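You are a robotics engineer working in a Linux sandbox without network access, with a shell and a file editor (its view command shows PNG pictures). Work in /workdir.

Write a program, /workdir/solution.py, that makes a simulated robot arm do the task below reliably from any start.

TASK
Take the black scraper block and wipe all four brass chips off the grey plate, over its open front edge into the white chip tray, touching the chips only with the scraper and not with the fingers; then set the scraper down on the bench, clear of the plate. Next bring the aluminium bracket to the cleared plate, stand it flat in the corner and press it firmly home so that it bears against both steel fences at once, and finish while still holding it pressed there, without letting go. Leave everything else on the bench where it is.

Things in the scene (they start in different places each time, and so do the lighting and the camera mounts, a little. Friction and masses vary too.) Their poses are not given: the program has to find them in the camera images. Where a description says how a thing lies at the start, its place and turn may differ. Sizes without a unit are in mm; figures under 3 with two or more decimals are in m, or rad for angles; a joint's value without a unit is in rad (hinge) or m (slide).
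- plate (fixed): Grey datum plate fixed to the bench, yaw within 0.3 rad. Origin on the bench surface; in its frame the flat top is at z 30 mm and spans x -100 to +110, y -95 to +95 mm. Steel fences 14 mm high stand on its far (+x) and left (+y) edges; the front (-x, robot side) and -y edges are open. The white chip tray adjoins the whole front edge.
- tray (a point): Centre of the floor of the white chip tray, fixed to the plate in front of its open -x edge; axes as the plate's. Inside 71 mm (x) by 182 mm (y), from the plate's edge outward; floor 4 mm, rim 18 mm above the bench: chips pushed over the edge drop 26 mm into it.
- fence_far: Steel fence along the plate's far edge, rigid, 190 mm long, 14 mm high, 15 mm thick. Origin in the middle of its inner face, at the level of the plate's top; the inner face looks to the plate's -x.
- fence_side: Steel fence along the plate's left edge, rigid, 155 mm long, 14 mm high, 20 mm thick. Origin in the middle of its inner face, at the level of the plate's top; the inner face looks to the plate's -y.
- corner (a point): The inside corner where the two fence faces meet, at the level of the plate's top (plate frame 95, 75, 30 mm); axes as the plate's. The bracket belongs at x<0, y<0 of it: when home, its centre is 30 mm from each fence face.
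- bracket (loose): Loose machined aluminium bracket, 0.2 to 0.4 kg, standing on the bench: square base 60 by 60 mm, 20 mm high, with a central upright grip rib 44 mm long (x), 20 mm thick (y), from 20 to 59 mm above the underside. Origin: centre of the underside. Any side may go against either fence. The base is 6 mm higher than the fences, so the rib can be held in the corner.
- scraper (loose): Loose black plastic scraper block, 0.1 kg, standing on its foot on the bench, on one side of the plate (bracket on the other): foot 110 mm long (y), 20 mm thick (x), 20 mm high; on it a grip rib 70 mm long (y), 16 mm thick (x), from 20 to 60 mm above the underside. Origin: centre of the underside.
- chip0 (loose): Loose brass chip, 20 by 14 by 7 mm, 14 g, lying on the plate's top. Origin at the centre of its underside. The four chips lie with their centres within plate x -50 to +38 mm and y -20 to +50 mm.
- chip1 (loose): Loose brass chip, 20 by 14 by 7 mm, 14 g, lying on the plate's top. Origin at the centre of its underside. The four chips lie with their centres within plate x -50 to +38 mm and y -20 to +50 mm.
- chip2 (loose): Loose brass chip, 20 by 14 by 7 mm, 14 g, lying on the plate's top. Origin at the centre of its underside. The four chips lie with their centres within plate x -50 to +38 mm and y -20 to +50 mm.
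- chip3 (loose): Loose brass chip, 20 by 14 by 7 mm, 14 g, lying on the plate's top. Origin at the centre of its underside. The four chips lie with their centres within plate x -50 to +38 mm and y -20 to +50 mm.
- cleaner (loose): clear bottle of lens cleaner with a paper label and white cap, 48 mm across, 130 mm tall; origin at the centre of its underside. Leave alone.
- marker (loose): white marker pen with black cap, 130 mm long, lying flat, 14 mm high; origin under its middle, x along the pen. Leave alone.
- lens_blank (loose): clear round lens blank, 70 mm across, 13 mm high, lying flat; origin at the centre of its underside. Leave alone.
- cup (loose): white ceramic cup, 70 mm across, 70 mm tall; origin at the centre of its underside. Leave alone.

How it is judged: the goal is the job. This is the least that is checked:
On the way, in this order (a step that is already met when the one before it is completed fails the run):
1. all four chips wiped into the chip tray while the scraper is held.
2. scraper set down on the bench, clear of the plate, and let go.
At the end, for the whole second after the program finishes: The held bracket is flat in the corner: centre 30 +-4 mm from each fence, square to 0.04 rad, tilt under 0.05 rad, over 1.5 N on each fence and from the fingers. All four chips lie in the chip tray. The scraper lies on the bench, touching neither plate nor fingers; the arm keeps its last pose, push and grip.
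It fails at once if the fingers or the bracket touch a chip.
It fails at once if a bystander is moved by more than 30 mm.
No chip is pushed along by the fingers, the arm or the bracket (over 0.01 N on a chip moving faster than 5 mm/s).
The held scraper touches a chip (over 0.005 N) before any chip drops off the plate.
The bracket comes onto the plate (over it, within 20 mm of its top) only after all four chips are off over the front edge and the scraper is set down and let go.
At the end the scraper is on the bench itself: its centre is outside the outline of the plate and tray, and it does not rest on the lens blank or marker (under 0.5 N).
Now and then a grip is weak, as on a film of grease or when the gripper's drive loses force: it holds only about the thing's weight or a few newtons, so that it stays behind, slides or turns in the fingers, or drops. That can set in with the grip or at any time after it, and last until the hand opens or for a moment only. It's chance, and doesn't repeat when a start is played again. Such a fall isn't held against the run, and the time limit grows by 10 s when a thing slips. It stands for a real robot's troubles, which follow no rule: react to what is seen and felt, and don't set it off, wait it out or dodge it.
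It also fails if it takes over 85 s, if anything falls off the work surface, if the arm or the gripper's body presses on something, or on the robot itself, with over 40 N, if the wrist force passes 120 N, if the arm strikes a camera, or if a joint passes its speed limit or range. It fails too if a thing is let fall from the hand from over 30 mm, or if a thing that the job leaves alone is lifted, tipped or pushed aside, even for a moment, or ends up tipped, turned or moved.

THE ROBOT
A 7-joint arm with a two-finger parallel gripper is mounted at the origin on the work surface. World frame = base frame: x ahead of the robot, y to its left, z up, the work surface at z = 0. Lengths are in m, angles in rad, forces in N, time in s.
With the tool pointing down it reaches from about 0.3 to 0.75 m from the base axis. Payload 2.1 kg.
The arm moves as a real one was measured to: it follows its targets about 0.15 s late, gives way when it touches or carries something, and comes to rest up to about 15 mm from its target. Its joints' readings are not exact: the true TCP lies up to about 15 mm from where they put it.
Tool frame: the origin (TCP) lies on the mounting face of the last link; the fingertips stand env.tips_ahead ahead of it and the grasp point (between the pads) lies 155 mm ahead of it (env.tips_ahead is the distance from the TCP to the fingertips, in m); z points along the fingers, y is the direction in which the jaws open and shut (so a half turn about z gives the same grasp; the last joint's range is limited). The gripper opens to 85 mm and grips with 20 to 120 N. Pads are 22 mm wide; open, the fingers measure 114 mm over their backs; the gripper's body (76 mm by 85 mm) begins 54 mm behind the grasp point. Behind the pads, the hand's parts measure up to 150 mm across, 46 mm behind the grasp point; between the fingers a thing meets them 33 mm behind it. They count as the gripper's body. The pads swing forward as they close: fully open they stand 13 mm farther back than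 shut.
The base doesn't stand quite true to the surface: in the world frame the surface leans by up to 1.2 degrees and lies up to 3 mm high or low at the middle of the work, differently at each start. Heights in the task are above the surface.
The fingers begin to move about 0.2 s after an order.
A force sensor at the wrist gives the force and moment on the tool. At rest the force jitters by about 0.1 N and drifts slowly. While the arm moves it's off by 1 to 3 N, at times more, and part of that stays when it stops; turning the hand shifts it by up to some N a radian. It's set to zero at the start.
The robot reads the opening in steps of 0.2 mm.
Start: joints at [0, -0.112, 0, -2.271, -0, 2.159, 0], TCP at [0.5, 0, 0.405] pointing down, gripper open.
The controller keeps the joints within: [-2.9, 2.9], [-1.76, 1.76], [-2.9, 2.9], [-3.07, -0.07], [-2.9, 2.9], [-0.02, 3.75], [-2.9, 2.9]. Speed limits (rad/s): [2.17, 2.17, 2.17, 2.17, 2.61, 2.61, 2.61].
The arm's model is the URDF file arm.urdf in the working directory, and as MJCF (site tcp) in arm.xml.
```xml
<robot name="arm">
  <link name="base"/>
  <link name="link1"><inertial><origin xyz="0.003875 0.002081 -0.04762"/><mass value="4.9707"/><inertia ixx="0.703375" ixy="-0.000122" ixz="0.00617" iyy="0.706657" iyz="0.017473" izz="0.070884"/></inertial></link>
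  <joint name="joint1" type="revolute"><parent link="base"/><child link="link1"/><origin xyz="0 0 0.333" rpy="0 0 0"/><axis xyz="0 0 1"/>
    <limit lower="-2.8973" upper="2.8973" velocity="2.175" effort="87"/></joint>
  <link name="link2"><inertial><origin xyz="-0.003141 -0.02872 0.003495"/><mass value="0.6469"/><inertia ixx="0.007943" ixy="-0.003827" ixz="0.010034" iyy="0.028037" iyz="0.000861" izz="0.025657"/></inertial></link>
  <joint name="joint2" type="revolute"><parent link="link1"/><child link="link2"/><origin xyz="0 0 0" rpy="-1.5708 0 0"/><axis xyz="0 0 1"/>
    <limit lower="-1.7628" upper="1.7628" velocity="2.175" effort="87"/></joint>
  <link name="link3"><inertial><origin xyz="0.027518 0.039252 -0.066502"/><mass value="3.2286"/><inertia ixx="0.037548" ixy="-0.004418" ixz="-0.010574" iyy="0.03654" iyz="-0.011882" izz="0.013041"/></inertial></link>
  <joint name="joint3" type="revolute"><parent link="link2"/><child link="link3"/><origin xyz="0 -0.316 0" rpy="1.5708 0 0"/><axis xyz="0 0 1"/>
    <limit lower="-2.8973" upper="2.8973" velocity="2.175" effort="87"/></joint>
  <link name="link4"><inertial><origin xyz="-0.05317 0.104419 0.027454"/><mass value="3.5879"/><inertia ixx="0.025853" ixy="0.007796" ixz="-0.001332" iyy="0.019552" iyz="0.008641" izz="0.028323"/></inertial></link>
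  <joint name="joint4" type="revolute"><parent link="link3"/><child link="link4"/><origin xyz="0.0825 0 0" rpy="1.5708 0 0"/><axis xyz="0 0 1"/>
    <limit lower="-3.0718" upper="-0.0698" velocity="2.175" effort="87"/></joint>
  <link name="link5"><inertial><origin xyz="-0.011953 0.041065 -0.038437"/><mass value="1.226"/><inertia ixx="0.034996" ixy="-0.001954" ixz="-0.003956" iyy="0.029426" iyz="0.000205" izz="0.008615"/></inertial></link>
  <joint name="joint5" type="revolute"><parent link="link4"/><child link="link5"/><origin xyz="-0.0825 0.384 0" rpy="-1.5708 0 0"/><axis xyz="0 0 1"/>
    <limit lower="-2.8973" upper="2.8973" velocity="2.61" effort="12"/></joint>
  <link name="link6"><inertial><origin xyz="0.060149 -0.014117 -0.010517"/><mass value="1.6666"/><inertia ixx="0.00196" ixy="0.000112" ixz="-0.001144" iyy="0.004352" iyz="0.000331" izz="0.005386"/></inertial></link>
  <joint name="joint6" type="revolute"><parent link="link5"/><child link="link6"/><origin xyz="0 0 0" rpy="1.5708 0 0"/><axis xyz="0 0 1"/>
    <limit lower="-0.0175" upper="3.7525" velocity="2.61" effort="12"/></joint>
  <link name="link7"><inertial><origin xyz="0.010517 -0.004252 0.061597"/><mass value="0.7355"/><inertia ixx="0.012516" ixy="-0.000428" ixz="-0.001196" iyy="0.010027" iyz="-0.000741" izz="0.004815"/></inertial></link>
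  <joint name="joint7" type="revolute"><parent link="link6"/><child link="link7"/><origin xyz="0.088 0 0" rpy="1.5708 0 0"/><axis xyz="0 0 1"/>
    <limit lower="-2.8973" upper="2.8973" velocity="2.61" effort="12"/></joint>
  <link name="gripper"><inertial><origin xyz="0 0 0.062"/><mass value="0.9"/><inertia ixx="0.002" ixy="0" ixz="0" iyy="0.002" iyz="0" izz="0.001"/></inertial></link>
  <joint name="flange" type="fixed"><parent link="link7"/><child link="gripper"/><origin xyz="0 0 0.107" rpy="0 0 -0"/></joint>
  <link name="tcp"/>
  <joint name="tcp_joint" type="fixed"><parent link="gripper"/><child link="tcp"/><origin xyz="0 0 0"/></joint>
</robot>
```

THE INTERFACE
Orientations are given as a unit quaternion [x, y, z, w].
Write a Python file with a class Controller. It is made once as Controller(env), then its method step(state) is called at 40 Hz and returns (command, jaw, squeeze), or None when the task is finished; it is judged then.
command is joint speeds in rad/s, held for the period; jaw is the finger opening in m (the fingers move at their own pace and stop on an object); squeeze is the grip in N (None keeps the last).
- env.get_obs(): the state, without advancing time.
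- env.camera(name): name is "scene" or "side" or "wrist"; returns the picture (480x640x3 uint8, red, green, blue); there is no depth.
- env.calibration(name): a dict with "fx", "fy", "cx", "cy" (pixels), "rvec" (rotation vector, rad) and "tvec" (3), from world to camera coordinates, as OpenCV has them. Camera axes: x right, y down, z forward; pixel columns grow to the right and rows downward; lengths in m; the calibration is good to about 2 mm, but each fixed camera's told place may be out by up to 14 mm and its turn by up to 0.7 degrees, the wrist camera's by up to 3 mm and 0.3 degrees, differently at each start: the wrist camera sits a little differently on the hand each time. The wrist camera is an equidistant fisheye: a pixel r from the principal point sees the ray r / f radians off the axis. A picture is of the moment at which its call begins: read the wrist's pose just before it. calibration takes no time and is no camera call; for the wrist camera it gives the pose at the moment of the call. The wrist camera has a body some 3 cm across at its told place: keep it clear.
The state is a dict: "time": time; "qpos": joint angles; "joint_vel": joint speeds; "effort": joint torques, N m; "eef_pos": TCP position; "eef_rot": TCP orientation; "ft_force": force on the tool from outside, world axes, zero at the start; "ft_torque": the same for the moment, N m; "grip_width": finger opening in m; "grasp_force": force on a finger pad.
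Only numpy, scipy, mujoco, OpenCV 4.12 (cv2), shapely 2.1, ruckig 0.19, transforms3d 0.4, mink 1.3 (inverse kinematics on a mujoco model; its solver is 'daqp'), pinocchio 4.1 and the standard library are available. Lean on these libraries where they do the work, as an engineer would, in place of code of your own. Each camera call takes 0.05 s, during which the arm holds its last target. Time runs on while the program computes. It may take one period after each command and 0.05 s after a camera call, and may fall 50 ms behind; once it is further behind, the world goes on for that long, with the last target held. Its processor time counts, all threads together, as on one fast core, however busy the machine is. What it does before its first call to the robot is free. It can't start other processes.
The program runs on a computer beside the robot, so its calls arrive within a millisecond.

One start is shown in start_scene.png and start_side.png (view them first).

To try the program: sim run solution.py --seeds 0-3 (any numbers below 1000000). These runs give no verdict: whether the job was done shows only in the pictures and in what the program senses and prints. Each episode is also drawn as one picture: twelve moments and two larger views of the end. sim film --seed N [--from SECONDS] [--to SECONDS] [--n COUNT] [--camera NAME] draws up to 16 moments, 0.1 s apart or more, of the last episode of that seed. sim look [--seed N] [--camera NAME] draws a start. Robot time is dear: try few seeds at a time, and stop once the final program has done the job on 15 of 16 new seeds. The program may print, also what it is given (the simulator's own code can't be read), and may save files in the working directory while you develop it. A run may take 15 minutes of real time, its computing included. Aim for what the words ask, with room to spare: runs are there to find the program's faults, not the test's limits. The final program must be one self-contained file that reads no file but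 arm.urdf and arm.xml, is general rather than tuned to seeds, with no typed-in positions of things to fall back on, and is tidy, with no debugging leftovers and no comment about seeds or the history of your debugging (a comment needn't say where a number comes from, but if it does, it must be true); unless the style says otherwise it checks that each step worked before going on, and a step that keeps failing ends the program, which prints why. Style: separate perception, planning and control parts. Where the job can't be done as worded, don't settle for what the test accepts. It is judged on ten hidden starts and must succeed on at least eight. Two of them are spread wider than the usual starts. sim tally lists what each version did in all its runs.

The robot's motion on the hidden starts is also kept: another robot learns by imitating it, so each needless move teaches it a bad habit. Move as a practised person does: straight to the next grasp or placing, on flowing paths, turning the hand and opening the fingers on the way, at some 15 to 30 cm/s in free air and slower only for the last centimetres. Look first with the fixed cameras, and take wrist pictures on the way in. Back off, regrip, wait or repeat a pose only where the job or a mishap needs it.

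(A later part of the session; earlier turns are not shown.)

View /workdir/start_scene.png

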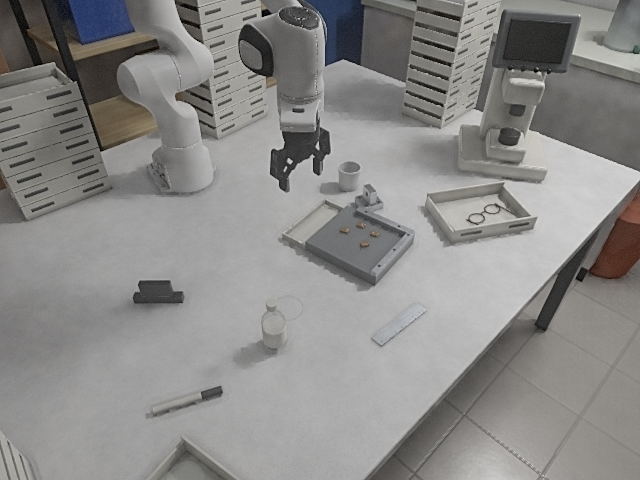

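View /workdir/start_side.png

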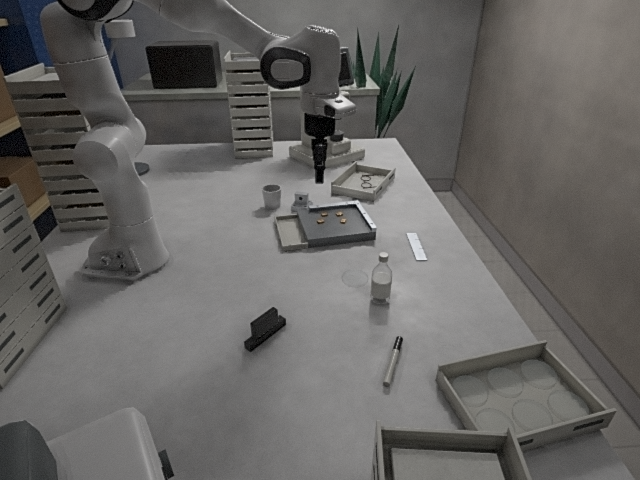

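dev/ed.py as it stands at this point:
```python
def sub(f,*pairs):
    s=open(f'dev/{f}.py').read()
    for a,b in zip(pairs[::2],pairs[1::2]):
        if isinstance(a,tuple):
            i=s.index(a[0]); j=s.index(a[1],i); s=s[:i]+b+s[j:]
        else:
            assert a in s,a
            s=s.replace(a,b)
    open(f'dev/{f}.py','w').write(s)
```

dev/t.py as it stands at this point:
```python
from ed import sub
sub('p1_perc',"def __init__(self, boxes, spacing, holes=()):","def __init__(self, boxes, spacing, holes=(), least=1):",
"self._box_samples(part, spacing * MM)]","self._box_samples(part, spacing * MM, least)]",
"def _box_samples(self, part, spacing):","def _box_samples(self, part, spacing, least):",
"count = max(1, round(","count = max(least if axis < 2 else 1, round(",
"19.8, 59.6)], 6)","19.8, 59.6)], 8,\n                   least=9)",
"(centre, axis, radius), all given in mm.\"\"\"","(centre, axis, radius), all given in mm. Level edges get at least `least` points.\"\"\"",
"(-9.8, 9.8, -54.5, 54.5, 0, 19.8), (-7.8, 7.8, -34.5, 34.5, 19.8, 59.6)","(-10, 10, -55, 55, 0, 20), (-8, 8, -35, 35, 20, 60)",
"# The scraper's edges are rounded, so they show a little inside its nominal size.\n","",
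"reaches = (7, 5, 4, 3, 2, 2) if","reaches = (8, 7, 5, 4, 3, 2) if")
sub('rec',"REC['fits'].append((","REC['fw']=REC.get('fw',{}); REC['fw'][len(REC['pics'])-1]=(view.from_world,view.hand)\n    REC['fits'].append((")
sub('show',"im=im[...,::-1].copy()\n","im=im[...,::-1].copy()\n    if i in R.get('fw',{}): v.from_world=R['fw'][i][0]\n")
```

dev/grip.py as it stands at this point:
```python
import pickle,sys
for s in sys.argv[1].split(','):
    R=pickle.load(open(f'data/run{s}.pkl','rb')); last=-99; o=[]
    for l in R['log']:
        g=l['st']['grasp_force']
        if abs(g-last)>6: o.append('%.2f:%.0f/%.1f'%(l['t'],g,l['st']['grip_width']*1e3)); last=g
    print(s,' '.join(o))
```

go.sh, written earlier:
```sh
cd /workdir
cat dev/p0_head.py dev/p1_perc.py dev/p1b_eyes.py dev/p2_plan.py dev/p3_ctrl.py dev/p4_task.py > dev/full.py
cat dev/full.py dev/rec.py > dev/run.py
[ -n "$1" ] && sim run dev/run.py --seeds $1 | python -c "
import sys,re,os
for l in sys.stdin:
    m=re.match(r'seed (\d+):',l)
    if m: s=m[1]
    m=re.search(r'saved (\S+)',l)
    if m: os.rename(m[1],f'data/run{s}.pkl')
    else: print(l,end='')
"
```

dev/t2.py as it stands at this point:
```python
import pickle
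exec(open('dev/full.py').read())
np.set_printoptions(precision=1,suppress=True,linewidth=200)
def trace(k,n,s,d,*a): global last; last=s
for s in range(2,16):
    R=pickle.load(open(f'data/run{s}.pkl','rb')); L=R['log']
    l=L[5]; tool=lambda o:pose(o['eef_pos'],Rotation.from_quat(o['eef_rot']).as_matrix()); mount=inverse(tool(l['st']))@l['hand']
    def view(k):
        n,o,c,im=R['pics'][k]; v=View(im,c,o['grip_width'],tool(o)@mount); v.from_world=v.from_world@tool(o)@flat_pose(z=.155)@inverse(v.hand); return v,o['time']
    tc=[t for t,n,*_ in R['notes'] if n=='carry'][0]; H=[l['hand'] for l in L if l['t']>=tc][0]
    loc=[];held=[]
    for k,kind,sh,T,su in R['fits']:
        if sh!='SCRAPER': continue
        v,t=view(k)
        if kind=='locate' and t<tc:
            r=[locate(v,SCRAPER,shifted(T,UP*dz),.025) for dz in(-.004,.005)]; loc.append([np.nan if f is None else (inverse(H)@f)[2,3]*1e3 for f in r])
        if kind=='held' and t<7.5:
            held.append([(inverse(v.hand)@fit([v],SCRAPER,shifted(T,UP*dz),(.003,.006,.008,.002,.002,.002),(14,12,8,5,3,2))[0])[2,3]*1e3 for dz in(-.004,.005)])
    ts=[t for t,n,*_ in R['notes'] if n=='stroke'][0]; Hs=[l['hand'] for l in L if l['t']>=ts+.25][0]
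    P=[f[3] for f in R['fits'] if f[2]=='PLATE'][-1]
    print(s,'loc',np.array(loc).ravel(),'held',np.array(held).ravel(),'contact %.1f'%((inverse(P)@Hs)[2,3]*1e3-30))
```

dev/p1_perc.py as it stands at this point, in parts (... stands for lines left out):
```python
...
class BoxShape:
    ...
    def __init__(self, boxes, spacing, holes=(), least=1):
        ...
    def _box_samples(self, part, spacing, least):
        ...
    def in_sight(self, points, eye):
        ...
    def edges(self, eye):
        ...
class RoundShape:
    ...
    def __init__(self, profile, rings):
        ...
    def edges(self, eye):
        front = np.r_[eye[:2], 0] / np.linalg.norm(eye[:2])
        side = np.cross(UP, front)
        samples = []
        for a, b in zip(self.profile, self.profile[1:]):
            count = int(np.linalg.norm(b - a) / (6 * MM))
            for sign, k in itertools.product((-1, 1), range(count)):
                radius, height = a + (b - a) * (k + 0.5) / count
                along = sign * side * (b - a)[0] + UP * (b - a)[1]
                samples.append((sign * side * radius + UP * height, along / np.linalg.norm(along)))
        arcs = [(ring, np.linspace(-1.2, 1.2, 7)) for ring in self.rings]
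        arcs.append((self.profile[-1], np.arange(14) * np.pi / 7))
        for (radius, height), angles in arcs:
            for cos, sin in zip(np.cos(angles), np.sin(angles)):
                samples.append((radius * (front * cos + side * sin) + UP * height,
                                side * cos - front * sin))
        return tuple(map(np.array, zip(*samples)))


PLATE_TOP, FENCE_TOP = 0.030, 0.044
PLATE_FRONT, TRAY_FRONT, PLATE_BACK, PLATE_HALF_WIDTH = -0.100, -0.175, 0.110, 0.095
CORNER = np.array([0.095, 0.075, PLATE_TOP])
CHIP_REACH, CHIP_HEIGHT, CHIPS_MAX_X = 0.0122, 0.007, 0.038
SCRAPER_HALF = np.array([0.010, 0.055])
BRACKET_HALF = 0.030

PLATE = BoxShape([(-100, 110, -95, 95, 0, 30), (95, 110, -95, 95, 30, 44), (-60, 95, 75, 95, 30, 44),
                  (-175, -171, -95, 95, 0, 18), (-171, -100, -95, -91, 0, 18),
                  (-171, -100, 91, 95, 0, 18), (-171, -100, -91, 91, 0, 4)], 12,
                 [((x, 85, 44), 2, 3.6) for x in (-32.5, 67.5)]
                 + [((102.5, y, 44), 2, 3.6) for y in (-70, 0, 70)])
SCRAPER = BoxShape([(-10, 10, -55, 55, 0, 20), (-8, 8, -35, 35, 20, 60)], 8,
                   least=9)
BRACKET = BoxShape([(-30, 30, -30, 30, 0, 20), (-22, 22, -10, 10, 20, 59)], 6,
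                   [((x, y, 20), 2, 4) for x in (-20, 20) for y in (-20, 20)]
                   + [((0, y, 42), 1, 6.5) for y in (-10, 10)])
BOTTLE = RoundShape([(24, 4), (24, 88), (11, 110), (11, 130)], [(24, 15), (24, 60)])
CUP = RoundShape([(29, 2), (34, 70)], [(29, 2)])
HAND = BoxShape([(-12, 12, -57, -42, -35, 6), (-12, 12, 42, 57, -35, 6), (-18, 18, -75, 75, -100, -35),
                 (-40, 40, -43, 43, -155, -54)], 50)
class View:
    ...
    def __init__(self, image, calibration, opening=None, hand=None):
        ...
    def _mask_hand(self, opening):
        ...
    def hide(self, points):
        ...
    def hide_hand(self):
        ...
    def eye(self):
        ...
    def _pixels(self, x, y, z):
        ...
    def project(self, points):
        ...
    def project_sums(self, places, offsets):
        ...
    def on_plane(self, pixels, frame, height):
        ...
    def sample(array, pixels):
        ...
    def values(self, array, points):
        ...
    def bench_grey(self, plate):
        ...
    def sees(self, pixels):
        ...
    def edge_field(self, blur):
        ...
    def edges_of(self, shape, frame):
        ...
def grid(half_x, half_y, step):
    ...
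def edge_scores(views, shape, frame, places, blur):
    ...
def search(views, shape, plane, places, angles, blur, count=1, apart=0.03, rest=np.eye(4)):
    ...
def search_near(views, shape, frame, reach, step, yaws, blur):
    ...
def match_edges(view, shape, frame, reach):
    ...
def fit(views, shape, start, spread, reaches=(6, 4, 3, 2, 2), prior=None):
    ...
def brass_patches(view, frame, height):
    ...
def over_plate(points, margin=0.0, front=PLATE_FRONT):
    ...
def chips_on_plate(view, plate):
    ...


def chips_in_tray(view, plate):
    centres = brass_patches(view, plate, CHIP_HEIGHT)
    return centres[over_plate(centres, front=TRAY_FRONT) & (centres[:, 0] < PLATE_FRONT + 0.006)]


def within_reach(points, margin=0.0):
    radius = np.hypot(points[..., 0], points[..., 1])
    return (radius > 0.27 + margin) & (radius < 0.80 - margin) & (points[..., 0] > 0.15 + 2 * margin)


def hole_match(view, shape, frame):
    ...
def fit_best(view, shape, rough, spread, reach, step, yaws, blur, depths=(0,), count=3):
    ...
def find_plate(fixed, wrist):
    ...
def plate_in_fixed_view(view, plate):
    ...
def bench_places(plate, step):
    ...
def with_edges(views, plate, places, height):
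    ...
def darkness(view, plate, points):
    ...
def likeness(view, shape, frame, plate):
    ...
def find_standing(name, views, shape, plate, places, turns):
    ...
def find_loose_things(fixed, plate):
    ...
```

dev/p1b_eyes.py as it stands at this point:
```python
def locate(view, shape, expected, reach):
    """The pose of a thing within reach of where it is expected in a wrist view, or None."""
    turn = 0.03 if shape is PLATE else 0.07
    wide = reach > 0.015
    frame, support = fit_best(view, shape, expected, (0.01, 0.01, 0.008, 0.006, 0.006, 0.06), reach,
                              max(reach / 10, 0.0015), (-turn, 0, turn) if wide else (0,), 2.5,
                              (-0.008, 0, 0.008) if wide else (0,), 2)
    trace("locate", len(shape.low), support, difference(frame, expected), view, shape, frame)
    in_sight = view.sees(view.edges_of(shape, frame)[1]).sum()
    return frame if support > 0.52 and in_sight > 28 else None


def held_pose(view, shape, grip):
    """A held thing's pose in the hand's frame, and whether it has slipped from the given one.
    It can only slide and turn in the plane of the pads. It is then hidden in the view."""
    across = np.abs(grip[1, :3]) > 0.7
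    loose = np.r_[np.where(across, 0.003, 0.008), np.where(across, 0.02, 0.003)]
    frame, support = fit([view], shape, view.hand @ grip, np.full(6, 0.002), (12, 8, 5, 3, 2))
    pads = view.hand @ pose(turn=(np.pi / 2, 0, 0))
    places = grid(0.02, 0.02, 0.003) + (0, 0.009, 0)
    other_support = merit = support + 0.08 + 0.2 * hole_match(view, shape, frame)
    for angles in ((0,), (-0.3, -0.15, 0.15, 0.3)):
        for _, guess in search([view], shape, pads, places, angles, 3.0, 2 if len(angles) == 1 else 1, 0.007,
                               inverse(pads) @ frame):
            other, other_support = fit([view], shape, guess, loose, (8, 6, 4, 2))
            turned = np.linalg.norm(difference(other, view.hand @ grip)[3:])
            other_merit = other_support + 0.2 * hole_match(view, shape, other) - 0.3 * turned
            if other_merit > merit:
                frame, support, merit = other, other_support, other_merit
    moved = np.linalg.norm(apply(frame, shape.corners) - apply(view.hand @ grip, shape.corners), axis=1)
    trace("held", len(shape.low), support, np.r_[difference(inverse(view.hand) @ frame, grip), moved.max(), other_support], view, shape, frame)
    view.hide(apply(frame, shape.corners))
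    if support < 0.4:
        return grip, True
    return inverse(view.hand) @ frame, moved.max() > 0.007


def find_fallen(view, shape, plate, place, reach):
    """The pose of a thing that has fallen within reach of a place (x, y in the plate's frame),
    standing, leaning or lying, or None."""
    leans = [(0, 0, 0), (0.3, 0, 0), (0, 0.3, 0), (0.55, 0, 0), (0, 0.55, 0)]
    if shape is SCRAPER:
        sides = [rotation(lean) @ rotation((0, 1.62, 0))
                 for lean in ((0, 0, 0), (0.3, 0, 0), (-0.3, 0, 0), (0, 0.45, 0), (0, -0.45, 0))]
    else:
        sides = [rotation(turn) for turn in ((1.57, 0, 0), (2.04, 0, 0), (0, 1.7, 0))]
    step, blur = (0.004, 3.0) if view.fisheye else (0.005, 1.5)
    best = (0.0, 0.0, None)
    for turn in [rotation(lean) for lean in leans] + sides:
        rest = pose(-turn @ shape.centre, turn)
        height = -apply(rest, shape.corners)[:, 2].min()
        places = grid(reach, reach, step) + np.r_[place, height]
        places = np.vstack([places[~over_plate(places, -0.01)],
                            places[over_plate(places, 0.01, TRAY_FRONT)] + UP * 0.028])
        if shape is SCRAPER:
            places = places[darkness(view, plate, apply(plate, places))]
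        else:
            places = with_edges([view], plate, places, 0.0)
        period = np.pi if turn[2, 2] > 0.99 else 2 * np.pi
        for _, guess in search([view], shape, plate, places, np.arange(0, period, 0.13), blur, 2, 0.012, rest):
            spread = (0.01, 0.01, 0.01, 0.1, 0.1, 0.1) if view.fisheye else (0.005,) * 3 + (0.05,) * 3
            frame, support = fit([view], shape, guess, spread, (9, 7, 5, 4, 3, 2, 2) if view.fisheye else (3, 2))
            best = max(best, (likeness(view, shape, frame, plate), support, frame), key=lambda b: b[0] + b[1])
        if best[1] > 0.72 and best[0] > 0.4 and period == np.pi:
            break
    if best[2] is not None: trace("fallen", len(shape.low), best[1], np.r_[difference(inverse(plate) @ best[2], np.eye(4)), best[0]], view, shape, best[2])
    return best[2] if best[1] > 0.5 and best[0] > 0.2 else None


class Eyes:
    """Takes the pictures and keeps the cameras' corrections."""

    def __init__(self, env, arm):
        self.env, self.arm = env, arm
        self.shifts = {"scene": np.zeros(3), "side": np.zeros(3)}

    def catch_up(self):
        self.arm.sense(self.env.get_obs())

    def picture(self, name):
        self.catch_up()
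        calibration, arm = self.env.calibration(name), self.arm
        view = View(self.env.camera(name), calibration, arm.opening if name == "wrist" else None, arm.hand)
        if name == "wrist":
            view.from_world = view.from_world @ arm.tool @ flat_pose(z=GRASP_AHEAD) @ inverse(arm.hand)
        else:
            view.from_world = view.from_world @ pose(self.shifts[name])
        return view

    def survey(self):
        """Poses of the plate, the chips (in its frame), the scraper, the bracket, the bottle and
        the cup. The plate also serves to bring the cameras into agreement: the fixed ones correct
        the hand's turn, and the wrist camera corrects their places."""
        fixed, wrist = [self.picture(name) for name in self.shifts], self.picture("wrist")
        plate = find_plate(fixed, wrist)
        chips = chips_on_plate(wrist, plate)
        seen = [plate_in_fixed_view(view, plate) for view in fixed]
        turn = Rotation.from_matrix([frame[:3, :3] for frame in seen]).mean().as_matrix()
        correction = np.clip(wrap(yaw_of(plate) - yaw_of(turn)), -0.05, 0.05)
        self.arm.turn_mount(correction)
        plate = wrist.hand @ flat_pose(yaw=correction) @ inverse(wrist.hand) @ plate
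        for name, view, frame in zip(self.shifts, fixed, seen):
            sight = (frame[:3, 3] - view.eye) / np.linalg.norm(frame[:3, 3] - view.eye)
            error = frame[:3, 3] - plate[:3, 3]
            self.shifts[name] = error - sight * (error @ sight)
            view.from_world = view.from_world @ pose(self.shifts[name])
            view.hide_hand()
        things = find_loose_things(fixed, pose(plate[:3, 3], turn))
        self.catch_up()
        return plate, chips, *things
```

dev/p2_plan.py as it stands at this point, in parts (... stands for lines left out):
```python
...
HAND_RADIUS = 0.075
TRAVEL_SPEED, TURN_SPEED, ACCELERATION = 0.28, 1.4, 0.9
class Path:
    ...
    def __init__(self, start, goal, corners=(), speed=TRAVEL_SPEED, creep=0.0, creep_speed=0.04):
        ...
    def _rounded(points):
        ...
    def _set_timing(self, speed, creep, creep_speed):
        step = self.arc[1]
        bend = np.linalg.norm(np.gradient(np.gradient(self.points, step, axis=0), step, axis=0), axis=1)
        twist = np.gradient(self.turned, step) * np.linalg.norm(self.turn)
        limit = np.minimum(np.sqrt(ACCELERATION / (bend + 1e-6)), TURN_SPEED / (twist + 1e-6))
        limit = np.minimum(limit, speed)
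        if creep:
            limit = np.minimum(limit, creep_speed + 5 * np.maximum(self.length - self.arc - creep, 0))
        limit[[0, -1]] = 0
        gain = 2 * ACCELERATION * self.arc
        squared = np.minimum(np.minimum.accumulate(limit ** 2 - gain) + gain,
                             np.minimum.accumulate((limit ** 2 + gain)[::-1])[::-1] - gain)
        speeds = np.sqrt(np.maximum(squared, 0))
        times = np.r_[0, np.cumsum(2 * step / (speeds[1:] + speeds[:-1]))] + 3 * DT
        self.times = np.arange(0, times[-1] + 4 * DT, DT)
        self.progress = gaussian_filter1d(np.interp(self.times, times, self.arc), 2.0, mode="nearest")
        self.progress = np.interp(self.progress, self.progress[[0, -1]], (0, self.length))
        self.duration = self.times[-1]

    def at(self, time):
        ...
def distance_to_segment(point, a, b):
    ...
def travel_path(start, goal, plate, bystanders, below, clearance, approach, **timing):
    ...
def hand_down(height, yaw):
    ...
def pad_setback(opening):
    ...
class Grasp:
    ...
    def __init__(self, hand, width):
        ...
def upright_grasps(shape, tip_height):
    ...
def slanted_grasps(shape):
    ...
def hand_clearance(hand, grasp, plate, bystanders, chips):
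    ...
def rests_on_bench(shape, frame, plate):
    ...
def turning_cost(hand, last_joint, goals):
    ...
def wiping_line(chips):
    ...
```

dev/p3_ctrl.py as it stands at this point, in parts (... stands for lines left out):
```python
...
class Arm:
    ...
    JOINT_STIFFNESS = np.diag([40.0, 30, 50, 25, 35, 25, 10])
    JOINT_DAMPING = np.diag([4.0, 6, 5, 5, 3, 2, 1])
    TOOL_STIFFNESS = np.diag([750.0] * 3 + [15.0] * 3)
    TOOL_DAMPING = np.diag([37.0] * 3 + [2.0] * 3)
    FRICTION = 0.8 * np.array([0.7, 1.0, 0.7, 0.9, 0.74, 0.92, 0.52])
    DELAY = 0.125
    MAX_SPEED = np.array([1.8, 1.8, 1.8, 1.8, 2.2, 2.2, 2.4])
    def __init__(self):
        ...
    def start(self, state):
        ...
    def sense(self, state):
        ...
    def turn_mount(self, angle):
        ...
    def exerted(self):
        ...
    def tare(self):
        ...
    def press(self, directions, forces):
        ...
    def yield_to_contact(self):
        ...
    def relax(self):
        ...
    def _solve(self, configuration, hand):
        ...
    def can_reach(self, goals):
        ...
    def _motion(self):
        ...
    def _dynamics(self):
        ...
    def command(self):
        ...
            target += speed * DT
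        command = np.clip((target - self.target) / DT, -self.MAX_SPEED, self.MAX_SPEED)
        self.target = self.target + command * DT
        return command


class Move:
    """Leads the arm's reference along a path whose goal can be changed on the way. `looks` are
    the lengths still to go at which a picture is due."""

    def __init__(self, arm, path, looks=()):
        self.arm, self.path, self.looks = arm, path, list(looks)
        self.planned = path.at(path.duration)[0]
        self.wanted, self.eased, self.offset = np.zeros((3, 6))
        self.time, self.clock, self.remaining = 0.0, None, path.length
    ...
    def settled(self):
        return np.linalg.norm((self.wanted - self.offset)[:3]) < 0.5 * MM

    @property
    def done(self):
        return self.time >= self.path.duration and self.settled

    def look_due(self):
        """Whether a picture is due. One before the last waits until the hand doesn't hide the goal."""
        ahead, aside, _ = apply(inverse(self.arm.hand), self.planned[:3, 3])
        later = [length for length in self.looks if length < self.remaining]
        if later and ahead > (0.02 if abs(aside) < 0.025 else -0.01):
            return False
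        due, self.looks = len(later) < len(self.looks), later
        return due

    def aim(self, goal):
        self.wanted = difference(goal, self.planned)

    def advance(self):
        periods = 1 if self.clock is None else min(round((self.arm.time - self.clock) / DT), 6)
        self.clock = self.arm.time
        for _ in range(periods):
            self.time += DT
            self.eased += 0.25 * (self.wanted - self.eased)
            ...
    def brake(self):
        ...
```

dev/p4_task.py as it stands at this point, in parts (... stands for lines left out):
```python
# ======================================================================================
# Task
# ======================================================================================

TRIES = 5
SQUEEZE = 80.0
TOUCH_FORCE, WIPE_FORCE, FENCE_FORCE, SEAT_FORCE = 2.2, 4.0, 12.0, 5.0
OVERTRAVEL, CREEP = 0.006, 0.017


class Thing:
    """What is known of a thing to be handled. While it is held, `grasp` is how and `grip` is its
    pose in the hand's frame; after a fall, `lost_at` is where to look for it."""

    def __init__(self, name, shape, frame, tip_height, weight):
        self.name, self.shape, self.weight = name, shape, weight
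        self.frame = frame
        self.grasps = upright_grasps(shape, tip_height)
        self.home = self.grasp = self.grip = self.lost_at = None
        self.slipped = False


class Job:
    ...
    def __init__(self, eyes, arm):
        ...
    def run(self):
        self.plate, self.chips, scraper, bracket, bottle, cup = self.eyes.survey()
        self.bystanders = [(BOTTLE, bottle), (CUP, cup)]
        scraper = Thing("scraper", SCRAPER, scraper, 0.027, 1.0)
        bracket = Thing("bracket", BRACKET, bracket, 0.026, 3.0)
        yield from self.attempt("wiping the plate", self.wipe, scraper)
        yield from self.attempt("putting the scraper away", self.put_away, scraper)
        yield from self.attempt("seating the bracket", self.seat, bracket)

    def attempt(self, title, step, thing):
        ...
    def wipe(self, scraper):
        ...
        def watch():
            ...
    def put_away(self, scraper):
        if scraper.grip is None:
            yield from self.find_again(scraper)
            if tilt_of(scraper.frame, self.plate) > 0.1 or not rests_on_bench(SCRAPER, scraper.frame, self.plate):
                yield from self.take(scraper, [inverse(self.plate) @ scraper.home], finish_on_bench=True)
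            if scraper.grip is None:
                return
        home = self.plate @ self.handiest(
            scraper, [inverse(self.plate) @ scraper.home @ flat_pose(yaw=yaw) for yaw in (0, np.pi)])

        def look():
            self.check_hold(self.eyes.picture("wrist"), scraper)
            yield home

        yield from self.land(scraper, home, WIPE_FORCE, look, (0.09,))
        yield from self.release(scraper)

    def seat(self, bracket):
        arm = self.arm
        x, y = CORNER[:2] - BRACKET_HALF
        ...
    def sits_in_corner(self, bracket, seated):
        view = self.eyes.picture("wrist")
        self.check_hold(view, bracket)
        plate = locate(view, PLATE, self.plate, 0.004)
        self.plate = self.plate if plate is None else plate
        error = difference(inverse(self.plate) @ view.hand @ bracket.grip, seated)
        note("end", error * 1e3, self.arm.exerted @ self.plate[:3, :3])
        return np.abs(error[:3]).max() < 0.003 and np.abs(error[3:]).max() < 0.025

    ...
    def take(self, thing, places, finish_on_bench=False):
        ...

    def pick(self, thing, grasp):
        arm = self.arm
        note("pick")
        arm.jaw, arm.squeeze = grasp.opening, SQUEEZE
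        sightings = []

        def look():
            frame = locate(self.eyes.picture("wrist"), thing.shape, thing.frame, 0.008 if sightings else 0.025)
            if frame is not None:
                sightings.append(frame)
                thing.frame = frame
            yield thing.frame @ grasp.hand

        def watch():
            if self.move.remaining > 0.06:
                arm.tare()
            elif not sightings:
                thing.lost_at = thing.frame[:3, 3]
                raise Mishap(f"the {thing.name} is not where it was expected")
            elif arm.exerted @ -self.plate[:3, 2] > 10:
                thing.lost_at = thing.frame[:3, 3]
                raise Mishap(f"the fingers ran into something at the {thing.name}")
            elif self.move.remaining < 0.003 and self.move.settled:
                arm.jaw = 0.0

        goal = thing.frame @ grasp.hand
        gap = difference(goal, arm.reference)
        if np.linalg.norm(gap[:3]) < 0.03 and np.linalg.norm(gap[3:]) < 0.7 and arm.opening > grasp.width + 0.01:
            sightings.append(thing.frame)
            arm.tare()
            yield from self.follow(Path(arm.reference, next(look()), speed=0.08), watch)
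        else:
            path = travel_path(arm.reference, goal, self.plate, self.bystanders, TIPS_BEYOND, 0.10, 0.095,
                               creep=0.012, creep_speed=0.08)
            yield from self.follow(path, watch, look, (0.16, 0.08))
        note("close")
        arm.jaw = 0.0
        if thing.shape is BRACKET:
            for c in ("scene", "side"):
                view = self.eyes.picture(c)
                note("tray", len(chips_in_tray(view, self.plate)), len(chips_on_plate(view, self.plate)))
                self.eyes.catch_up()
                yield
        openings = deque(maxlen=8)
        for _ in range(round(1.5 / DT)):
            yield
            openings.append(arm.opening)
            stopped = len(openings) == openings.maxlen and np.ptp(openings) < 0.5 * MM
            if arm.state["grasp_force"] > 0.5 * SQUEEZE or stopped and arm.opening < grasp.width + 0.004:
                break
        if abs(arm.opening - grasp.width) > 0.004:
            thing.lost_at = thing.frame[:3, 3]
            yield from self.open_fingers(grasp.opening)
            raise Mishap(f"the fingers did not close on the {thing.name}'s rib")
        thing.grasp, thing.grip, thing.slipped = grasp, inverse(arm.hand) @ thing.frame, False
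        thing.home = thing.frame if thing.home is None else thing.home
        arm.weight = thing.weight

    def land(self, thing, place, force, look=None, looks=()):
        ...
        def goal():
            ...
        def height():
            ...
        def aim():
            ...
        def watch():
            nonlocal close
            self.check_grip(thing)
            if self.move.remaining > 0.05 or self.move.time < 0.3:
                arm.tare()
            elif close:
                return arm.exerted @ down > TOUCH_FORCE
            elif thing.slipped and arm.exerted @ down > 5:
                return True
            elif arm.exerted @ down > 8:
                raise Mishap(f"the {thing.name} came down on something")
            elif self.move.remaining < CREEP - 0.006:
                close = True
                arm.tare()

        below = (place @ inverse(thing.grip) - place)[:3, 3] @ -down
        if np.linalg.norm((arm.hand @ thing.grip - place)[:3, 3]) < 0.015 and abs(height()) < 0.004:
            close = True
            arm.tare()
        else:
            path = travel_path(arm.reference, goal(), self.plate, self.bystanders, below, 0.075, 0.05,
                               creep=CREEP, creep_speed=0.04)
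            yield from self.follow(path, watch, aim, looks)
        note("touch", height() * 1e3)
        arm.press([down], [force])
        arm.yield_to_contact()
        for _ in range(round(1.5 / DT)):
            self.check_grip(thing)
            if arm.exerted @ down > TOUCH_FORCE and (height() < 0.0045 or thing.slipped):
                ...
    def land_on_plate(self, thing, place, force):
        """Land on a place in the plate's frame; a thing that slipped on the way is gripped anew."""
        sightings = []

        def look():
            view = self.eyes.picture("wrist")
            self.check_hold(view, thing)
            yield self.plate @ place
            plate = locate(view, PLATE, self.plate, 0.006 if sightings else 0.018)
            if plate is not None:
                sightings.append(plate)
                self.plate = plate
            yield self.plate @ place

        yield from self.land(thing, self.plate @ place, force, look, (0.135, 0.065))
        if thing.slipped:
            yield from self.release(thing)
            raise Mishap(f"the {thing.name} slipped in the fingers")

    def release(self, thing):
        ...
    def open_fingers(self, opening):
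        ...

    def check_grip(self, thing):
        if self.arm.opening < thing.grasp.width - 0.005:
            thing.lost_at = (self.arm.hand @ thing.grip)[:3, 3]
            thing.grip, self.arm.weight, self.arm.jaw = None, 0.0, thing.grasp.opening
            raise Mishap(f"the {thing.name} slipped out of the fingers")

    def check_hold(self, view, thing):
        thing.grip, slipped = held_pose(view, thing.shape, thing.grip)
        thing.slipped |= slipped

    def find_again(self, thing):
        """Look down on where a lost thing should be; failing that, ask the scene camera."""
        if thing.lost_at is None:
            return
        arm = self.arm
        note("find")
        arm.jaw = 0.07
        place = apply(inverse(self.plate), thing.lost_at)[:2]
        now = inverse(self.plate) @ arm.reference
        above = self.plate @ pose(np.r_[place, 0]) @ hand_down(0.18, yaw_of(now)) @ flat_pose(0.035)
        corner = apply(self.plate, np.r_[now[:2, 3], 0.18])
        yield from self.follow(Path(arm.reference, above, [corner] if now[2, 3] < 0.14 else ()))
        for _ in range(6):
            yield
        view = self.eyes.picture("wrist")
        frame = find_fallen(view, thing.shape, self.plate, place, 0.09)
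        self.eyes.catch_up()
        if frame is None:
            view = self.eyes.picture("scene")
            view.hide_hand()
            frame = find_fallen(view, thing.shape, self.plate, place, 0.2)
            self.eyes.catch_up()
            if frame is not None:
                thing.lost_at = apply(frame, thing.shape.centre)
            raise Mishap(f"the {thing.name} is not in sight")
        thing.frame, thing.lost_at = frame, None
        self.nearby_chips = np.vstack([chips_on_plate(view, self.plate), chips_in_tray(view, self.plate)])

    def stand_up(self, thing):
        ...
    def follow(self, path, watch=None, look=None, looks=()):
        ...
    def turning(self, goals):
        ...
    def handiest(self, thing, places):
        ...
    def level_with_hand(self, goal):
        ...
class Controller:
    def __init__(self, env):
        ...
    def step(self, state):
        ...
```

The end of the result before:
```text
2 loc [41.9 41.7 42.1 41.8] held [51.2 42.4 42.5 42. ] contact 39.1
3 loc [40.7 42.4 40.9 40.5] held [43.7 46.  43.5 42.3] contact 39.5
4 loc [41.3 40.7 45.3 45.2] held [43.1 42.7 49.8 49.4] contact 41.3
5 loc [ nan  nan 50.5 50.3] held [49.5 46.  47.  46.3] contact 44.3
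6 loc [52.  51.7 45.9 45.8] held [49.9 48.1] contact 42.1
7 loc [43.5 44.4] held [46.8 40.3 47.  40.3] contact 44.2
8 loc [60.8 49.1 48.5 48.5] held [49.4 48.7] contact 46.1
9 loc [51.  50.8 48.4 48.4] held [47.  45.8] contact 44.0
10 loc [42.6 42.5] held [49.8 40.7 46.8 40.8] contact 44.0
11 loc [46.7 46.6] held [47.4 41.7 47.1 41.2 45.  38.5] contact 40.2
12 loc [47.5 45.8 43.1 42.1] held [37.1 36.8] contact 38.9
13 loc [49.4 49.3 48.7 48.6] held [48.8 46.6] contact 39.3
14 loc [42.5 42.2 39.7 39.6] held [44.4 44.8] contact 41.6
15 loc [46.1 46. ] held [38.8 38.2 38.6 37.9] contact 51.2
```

```bash
cd /workdir; cat > dev/t3.py <<'E'
src=open('dev/t2.py').read()
src=src.replace("for s in range(2,16):","for e,w in [(0,0),(.5,.2),(.5,.5),(1,.3),(1,.6),(1.5,.5)]:\n  SCRAPER=BoxShape([(-10+w,10-w,-55+e,55-e,0,20-w),(-8+w,8-w,-35+e,35-e,20-w,60-w)],8,least=9); A=[];B=[]\n  for s in (2,3,4,5,6,8,9,11,13,14):")
src=src[:src.index("    print(s,'loc'")]+"    c=(inverse(P)@Hs)[2,3]*1e3-30; A+=list(np.array(loc).ravel()-c); B+=list(np.array(held).ravel()-c)\n  print(e,w,'loc %.1f %.1f held %.1f %.1f'%(np.nanmean(A),np.nanstd(A),np.mean(B),np.std(B)))"
exec(src)
E
python dev/t3.py
```

```text
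0 0 loc 4.4 3.8 held 4.3 2.9
0.5 0.2 loc 1.4 4.2 held 2.6 2.7
0.5 0.5 loc -0.3 3.9 held -0.9 3.3
1 0.3 loc -1.6 3.6 held 1.1 2.9
1 0.6 loc -2.8 3.8 held -2.1 4.2
1.5 0.5 loc -4.2 3.5 held -1.4 3.1
```

```bash
cd /workdir; cat > dev/t.py <<'E'
from ed import sub
sub('p1_perc',"SCRAPER = BoxShape([(-10, 10, -55, 55, 0, 20), (-8, 8, -35, 35, 20, 60)], 8,\n                   least=9)",
"# The scraper shows a little smaller than its nominal size.\nSCRAPER = BoxShape([(-9.6, 9.6, -54.4, 54.4, 0, 19.6), (-7.6, 7.6, -34.4, 34.4, 19.6, 59.6)], 8, least=9)",
"def within_reach",'''def spilled_chips(view, plate):
    """Chips on the bench around the tray."""
    centres = brass_patches(view, plate, CHIP_HEIGHT / 2)
    seen_on_fixture = over_plate(view.on_plane(view.project(apply(plate, centres)), plate, 0.018), 0.006, TRAY_FRONT)
    near = over_plate(centres, 0.07, TRAY_FRONT) & (centres[:, 0] < PLATE_FRONT + 0.03)
    return centres[near & ~seen_on_fixture & ~over_plate(centres, 0.006, TRAY_FRONT)]


def within_reach''')
sub('p1b_eyes',"    return frame if support > 0.52 and in_sight > 28 else None",'''    if support < 0.45 or in_sight < 28:
        return None
    sight = frame[:3, 3] - view.eye  # one picture gives the distance only roughly
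    return shifted(frame, sight * 0.3 * (expected - frame)[2, 3] / sight[2])''',
('def held_pose','def find_fallen'),'''def held_pose(view, shape, grip):
    """A held thing's pose in the hand's frame, close to the given one, and the fit's support."""
    across = np.abs(grip[1, :3]) > 0.7
    spread = np.r_[np.where(across, 0.003, 0.0015), np.full(3, 0.002)]
    frame, support = fit([view], shape, view.hand @ grip, spread, (10, 8, 5, 3, 2))
    trace("held", len(shape.low), support, difference(inverse(view.hand) @ frame, grip), view, shape, frame)
    return inverse(view.hand) @ frame, support


def slipped_pose(view, shape, grip):
    """The pose in the hand's frame of a thing that may have slid and turned between the pads."""
    across = np.abs(grip[1, :3]) > 0.7
    spread = np.r_[np.where(across, 0.003, 0.008), np.where(across, 0.02, 0.003)]
    pads = view.hand @ pose(turn=(np.pi / 2, 0, 0))
    places, rest = grid(0.021, 0.021, 0.003) + (0, 0.009, 0), inverse(pads) @ view.hand @ grip
    guesses = search([view], shape, pads, places, (0,), 3.0, 2, 0.007, rest) \\
        + search([view], shape, pads, places, (-0.3, -0.15, 0.15, 0.3), 3.0, rest=rest)
    fits = [fit([view], shape, guess, spread, (8, 6, 4, 2)) for _, guess in guesses]
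    frame, support = max(fits, key=lambda f: f[1] + 0.2 * hole_match(view, shape, f[0])
                         - 0.3 * np.linalg.norm(difference(f[0], view.hand @ grip)[3:]))
    trace("slipped", len(shape.low), support, difference(inverse(view.hand) @ frame, grip), view, shape, frame)
    return inverse(view.hand) @ frame, support


def largest_shift(shape, a, b):
    return np.linalg.norm(apply(a, shape.corners) - apply(b, shape.corners), axis=1).max()


''')
sub('p2_plan',"creep_speed + 5 *","creep_speed + 4.5 *")
sub('p3_ctrl',('    def look_due','    def aim'),'''    def look_due(self):
        """Whether a picture is due: as soon as the hand doesn't hide the goal, or at the latest."""
        if not self.looks:
            return False
        ahead, aside, _ = apply(inverse(self.arm.hand), self.planned[:3, 3])
        earliest, latest = self.looks[0]
        hidden = ahead > (0.02 if abs(aside) < 0.025 else -0.01)
        if self.remaining > (latest if hidden else earliest):
            return False
        self.looks.pop(0)
        return True

''',"""`looks` are
    the lengths still to go at which a picture is due.""","""`looks` are
    the (earliest, latest) lengths still to go at which a picture is to be taken.""")
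sub('p4_task',"(0.16, 0.08))","[(0.15, 0.09), (0.048, 0.048)])","look, (0.09,))","look, [(0.08, 0.08)])","(0.135, 0.065))","[(0.07, 0.06)])",
"creep=0.012, creep_speed=0.08","creep=0.006, creep_speed=0.05",
"scraper, 0.027, 1.0","scraper, 0.029, 1.0","bracket, 0.026, 3.0","bracket, 0.027, 3.0",
"OVERTRAVEL, CREEP = 0.006, 0.017","OVERTRAVEL, CREEP = 0.007, 0.018",
"elif self.move.remaining < CREEP - 0.006:","elif self.move.remaining < CREEP - 0.005:",
"height() < 0.0045 or thing.slipped","height() < 0.009 or thing.slipped",
"        sightings = []\n\n        def look():\n            view","\n        def look():\n            view",
"0.006 if sightings else 0.018)\n            if plate is not None:\n                sightings.append(plate)\n","0.012)\n            if plate is not None:\n",
("        if thing.shape is BRACKET:\n","        openings"),"",
("        thing.grasp, thing.grip, thing.slipped = grasp","        arm.weight = thing.weight"),'''        view = self.eyes.picture("wrist")
        thing.grip, thing.support = held_pose(view, thing.shape, inverse(view.hand) @ thing.frame)
        thing.grasp, thing.frame, thing.slipped = grasp, view.hand @ thing.grip, False
        thing.home = thing.frame if thing.home is None else thing.home
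''',
"        self.slipped = False\n","        self.support, self.slipped = 0.0, False\n",
("    def check_hold","    def find_again"),'''    def check_hold(self, view, thing):
        """Compare the held thing with how it looked when it was gripped, then hide it in the view."""
        grip, support = held_pose(view, thing.shape, thing.grip)
        if support < thing.support - 0.15 or largest_shift(thing.shape, grip, thing.grip) > 0.003:
            other, other_support = slipped_pose(view, thing.shape, grip)
            if other_support > support + 0.08:
                grip, support = other, other_support
        thing.slipped |= support < 0.4 or largest_shift(thing.shape, grip, thing.grip) > 0.006
        thing.grip = grip
        view.hide(apply(view.hand @ grip, thing.shape.corners))

''',
'''        yield from self.release(scraper)

    def seat''','''        self.arm.jaw = scraper.grasp.opening
        yield
        if all(len(spilled_chips(self.eyes.picture(name), self.plate)) for name in ("scene", "side")):
            raise Failure("a chip has jumped out of the tray")
        self.eyes.catch_up()
        yield from self.release(scraper)

    def seat''')
E
python dev/t.py; cat > dev/rep.sh <<'E'
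bash dev/go.sh $1 > data/o.txt; grep -v -e '^ *[0-9.]* \(pick\|close\|carry\|stroke\|open\|slide\|press\|mishap\)$' -e drawn -e printed data/o.txt | sed 's/peaks.*limit)://; s/\(touch -\?[0-9]*\.[0-9]\).*/\1/' | cut -c1-130
python dev/grip.py $(grep -o '^seed [0-9]*:' data/o.txt | tr -dc '0-9\n' | paste -sd,)
E
bash dev/rep.sh 7,10,11,12,14,15
```

```text
seed 7: ran (18.73 s, 0.76 s of it while the program computed)
   {'wrist_N': 18.26, 'joint_speed': 0.49}
       2.06 locate  sup 0.63 [ -8.6  -2.   -2.2   0.4   0.2 -56.5]
       2.21 locate  sup 0.54 [-0.1  0.5 -0.2 -0.7  0.6  5.8]
       3.03 held  sup 0.63 [-0.4  1.2 -0.1 -0.  -0.  -0.1]
       4.88 held  sup 0.68 [-0.   0.2 -0.3  0.  -0.1 -0. ]
       4.96 locate plate sup 0.69 [-2.3  3.6  0.8  1.4 -0.7 -2.2]
    5.61 touch 1.9
       9.26 held  sup 0.72 [-1.8 -0.5  0.  -0.1 -0.1 -0. ]
    10.11 touch 0.7
       12.78 locate  sup 0.80 [ 0.7  4.2  3.8 -1.8 -0.7 41.2]
       13.21 locate  sup 0.71 [-0.2 -0.7 -0.7  0.6 -0.1  1.7]
       14.06 held  sup 0.41 [-1.2 -0.2  0.2 -0.   0.1  0. ]
       15.21 held  sup 0.68 [-0.2 -0.1 -0.2 -0.   0.1 -0. ]
       15.28 locate plate sup 0.79 [ 1.5  0.8  1.8 -0.6 -0.2  8.2]
    16.03 touch -2.0
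       17.38 held  sup 0.51 [-0.   0.1  0.1  0.  -0.   0.1]
       17.38 locate plate sup 0.83 [-0.2  0.8  0.5 -0.1 -0.3 -0. ]
    17.38 end [ 0.6 -0.8 -2.   2.7  0.1 -2.3] [13.2 13.2 -4.6]
seed 10: ran (19.94 s, 0.84 s of it while the program computed)
   {'wrist_N': 18.5, 'joint_speed': 0.41}
       2.52 locate  sup 0.84 [-10.1  -1.5  -1.3  -0.2   0.6  -1.2]
       2.69 locate  sup 0.70 [-0.5  0.2 -1.4 -0.1  0.   0.3]
       3.49 held  sup 0.56 [-0.3  1.7  0.2  0.   0.1  0. ]
       5.29 held  sup 0.67 [-0.1 -0.1 -0.2  0.  -0.   0. ]
       5.37 locate plate sup 0.83 [-4.8  2.4 -1.5  0.5 -0.3  4.5]
    6.07 touch 0.3
       9.59 held  sup 0.57 [-0.2 -0.1 -0.5 -0.  -0.3 -0. ]
    10.42 touch 1.2
       13.67 locate  sup 0.81 [ 2.4 -0.1  3.5  1.   1.   9.2]
       13.87 locate  sup 0.88 [-0.7 -0.   1.   0.5 -0.3  0.5]
       14.69 held  sup 0.70 [-0.8  0.8  0.2  0.   0.   0.1]
       16.47 held  sup 0.70 [ 0.  -0.1 -0.   0.   0.  -0. ]
       16.54 locate plate sup 0.97 [ 4.5  1.   1.  -0.4 -0.3 -1.3]
    17.24 touch -1.5
       18.59 held  sup 0.74 [-0.2  0.3  0.2 -0.  -0.  -0. ]
       18.59 locate plate sup 0.82 [-0.4  1.  -0.3 -0.7  0.1 -3. ]
    18.59 end [ 0.4 -0.1 -1.1  3.  -1.   5.2] [12.9 13.7 -4.6]
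seed 11: ran (21.98 s, 0.76 s of it while the program computed)
   {'wrist_N': 19.2, 'joint_speed': 0.46}
       2.28 locate  sup 0.65 [ 2.6  8.  -2.2 -0.8 -0.4 12.5]
       2.46 locate  sup 0.70 [-0.9  0.1  0.5 -0.4 -0.1  3.3]
       3.26 held  sup 0.54 [ 0.1 -1.4 -0.4 -0.  -0.1  0. ]
       4.63 held  sup 0.67 [-0.1 -0.3 -0.1 -0.  -0.  -0. ]
       4.71 locate plate sup 0.44 [-0.4  1.2 -2.6  1.   0.2  2.5]
    5.51 touch -2.7
       8.41 held  sup 0.61 [-0.3  0.   0.   0.   0.1 -0. ]
    9.26 touch 0.1
       11.81 locate  sup 0.49 [-2.8 -2.5  1.2 -0.   0.4  9.2]
       12.21 locate  sup 0.72 [-2.5  2.2 -3.5  0.2 -0.3 -0.3]
       13.06 held  sup 0.76 [ 1.  -1.2 -0.6 -0.  -0.  -0. ]
    Trouble seating the bracket: the bracket slipped out of the fingers.
    13.86 find
       14.91 fallen  sup 0.82 [ 117.7 -249.9   -8.4   20.2   -2.3  632.4  702.1]
       15.21 locate  sup 0.83 [-0.7 -0.2  0.5 -0.4  0.3 -0.8]
       15.68 locate  sup 0.77 [-1.   2.6  3.  -0.2  0.9  8.4]
       16.51 held  sup 0.58 [ 1.6 -0.4 -0.7 -0.  -0.1 -0. ]
       18.46 held  sup 0.73 [ 0.3  0.2 -0.3 -0.  -0.1 -0. ]
       18.53 locate plate sup 0.84 [ 2.2  0.1 -2.  -0.2  0.   1.1]
    19.28 touch -1.3
       20.63 held  sup 0.76 [-0.   0.1 -0.3 -0.  -0.1  0. ]
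       20.63 locate plate sup 0.83 [-1.   0.8  0.2 -0.3 -0.4 -3.4]
    20.63 end [ 1.4  0.3 -0.1  1.7 -1.2  2.8] [13.1 13.4 -4.8]
seed 12: ran (19.79 s, 0.82 s of it while the program computed)
   {'wrist_N': 19.16, 'joint_speed': 0.72}
       2.12 locate  sup 0.66 [ 1.8 -8.1  3.1 -0.6 -1.4 12.5]
       2.49 locate  sup 0.85 [-2.8  0.4  2.  -1.6  0.5  5.6]
       3.32 held  sup 0.63 [ 0.8 -0.3 -0.6  0.  -0.2  0. ]
       5.52 held  sup 0.55 [ 0.2 -0.1 -0.1 -0.  -0.  -0. ]
       5.59 locate plate sup 0.84 [ 5.3  3.3  0.1 -0.5 -0.2  5.4]
    6.14 touch 5.0
       10.17 held  sup 0.73 [ 0.1  0.  -0.6 -0.  -0.2 -0. ]
    10.97 touch 1.2
       14.19 locate  sup 0.74 [  6.6   6.7   2.9   0.1  -0.6 -23.6]
       14.39 locate  sup 0.78 [ 0.2  0.3  0.9 -1.3  0.1 -5.1]
       15.24 held  sup 0.59 [-0.8  0.3 -0.2 -0.   0.  -0.1]
       16.37 held  sup 0.74 [-0.1  0.1 -0.2 -0.1 -0.1 -0.1]
       16.44 locate plate sup 0.87 [  0.1   1.7   3.4  -0.4  -0.3 -11. ]
    17.12 touch 0.2
       18.44 held  sup 0.61 [-0.2  0.2 -0.1 -0.1 -0.  -0. ]
       18.44 locate plate sup 0.78 [-0.1  0.6  0.9 -0.5  0.   6.5]
    18.44 end [ 0.4  0.4  0.8  4.1 -1.6 -4.3] [13.9 13.1 -5.1]
seed 14: ran (18.01 s, 0.71 s of it while the program computed)
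   {'wrist_N': 18.87, 'joint_speed': 0.7}
       2.11 locate  sup 0.63 [ 2.3  0.2  4.1 -0.3 -0.3 52.9]
       2.48 locate  sup 0.71 [  2.1   0.2   0.4  -0.9  -0.6 -29.1]
       3.31 held  sup 0.62 [-1.2 -0.9  0.6 -0.   0.2 -0. ]
       4.48 held  sup 0.65 [ 0.   0.   0.4 -0.1  0.1 -0. ]
       4.56 locate plate sup 0.64 [ 4.  -3.4 -1.  -0.1 -0.1 -4.3]
    5.16 touch 3.6
       8.33 held  sup 0.54 [-0.1  0.  -0.1  0.  -0.  -0. ]
    9.18 touch -0.1
       11.78 locate  sup 0.75 [-5.  -2.4  2.2 -0.3 -0.6 42.3]
       11.98 locate  sup 0.69 [-1.2  0.3 -3.4  0.7 -0.1 -3. ]
       12.83 held  sup 0.58 [ 0.5 -1.5 -0.4 -0.  -0.   0. ]
       14.63 held  sup 0.69 [-0.1  0.   0.1 -0.  -0.  -0. ]
       14.71 locate plate sup 0.72 [-2.4  4.   1.7 -0.3 -0.8 13. ]
    15.33 touch 2.1
       16.66 held  sup 0.56 [-0.2  0.2 -0.1 -0.   0.   0. ]
       16.66 locate plate sup 0.73 [ 2.2  0.6  4.1 -0.6 -0.3 -0.4]
    16.66 end [-0.4  0.4  0.1  0.8 -4.1 -0.3] [13.3 12.6 -4.9]
seed 15: ran (18.62 s, 0.7 s of it while the program computed)
   {'wrist_N': 20.0, 'joint_speed': 0.39}
       2.40 locate  sup 0.60 [ 1.1  2.5  5.  -1.1  0.9  2.3]
       2.58 locate  sup 0.68 [  1.    2.   -2.8   0.2  -1.9 -24.9]
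       3.38 held  sup 0.57 [-0.3  0.7  0.1 -0.1  0.1 -0. ]
       5.15 held  sup 0.64 [-0.1  0.1 -0.1 -0.1 -0.1 -0. ]
       5.22 locate plate sup 0.44 [ 5.3  2.  -1.6  1.1 -0.9  4.5]
    5.97 touch -1.2
       9.25 held  sup 0.54 [-0.4  0.1  0.5 -0.1  0.2 -0. ]
    10.03 touch 2.6
       12.45 locate  sup 0.54 [-3.9 -6.5 -4.2 -1.  -0.5 15. ]
       12.88 locate  sup 0.47 [-0.8  5.5 -1.9 -0.8 -0.4 30. ]
       13.70 held  sup 0.64 [ 0.3  2.4  0.1  0.  -0.1 -0. ]
       15.30 held  sup 0.79 [ 0.3 -0.   0.   0.  -0.1 -0.1]
       15.38 locate plate sup 0.71 [ 3.1  8.  -1.7  0.5 -0.3  7.9]
    16.05 touch -0.0
       17.27 held  sup 0.78 [-0.3 -0.2 -0.   0.  -0.1 -0. ]
       17.27 locate plate sup 0.68 [-1.8 -2.2  0.3  0.3  0.  -4.3]
    17.27 end [-0.6  0.5  0.7 -1.   1.5  3. ] [13.9 14.1 -6.9]
6 run
7 0.91:0/85.5 3.08:52/15.2 3.11:79/14.9 10.33:0/17.3 14.03:18/19.9 14.11:80/19.0
10 0.99:0/85.5 3.54:53/15.4 3.57:79/15.1 10.64:0/17.3 14.67:15/19.9 14.74:79/19.0
11 0.91:0/85.5 3.31:57/15.4 3.33:78/15.1 9.26:85/15.1 9.48:0/17.5 13.03:12/19.9 13.11:80/19.0 13.31:41/19.5 13.33:19/19.7 13.36:10/19.9 13.53:4/19.9 16.48:29/19.9 16.56:79/19.2
12 0.97:0/85.5 3.37:48/15.2 3.39:79/14.9 11.19:0/17.3 15.22:9/19.7 15.29:80/19.0 17.12:87/19.0 17.14:80/19.0
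14 0.86:0/85.5 3.36:50/15.2 3.38:78/14.9 9.18:87/14.9 9.41:0/17.3 12.81:17/19.9 12.88:79/19.0
15 0.85:0/85.5 3.42:54/15.4 3.45:79/15.1 5.72:58/15.4 5.75:24/15.7 5.78:13/15.9 5.85:82/14.9 10.25:0/17.3 13.68:12/19.7 13.75:80/18.9
```

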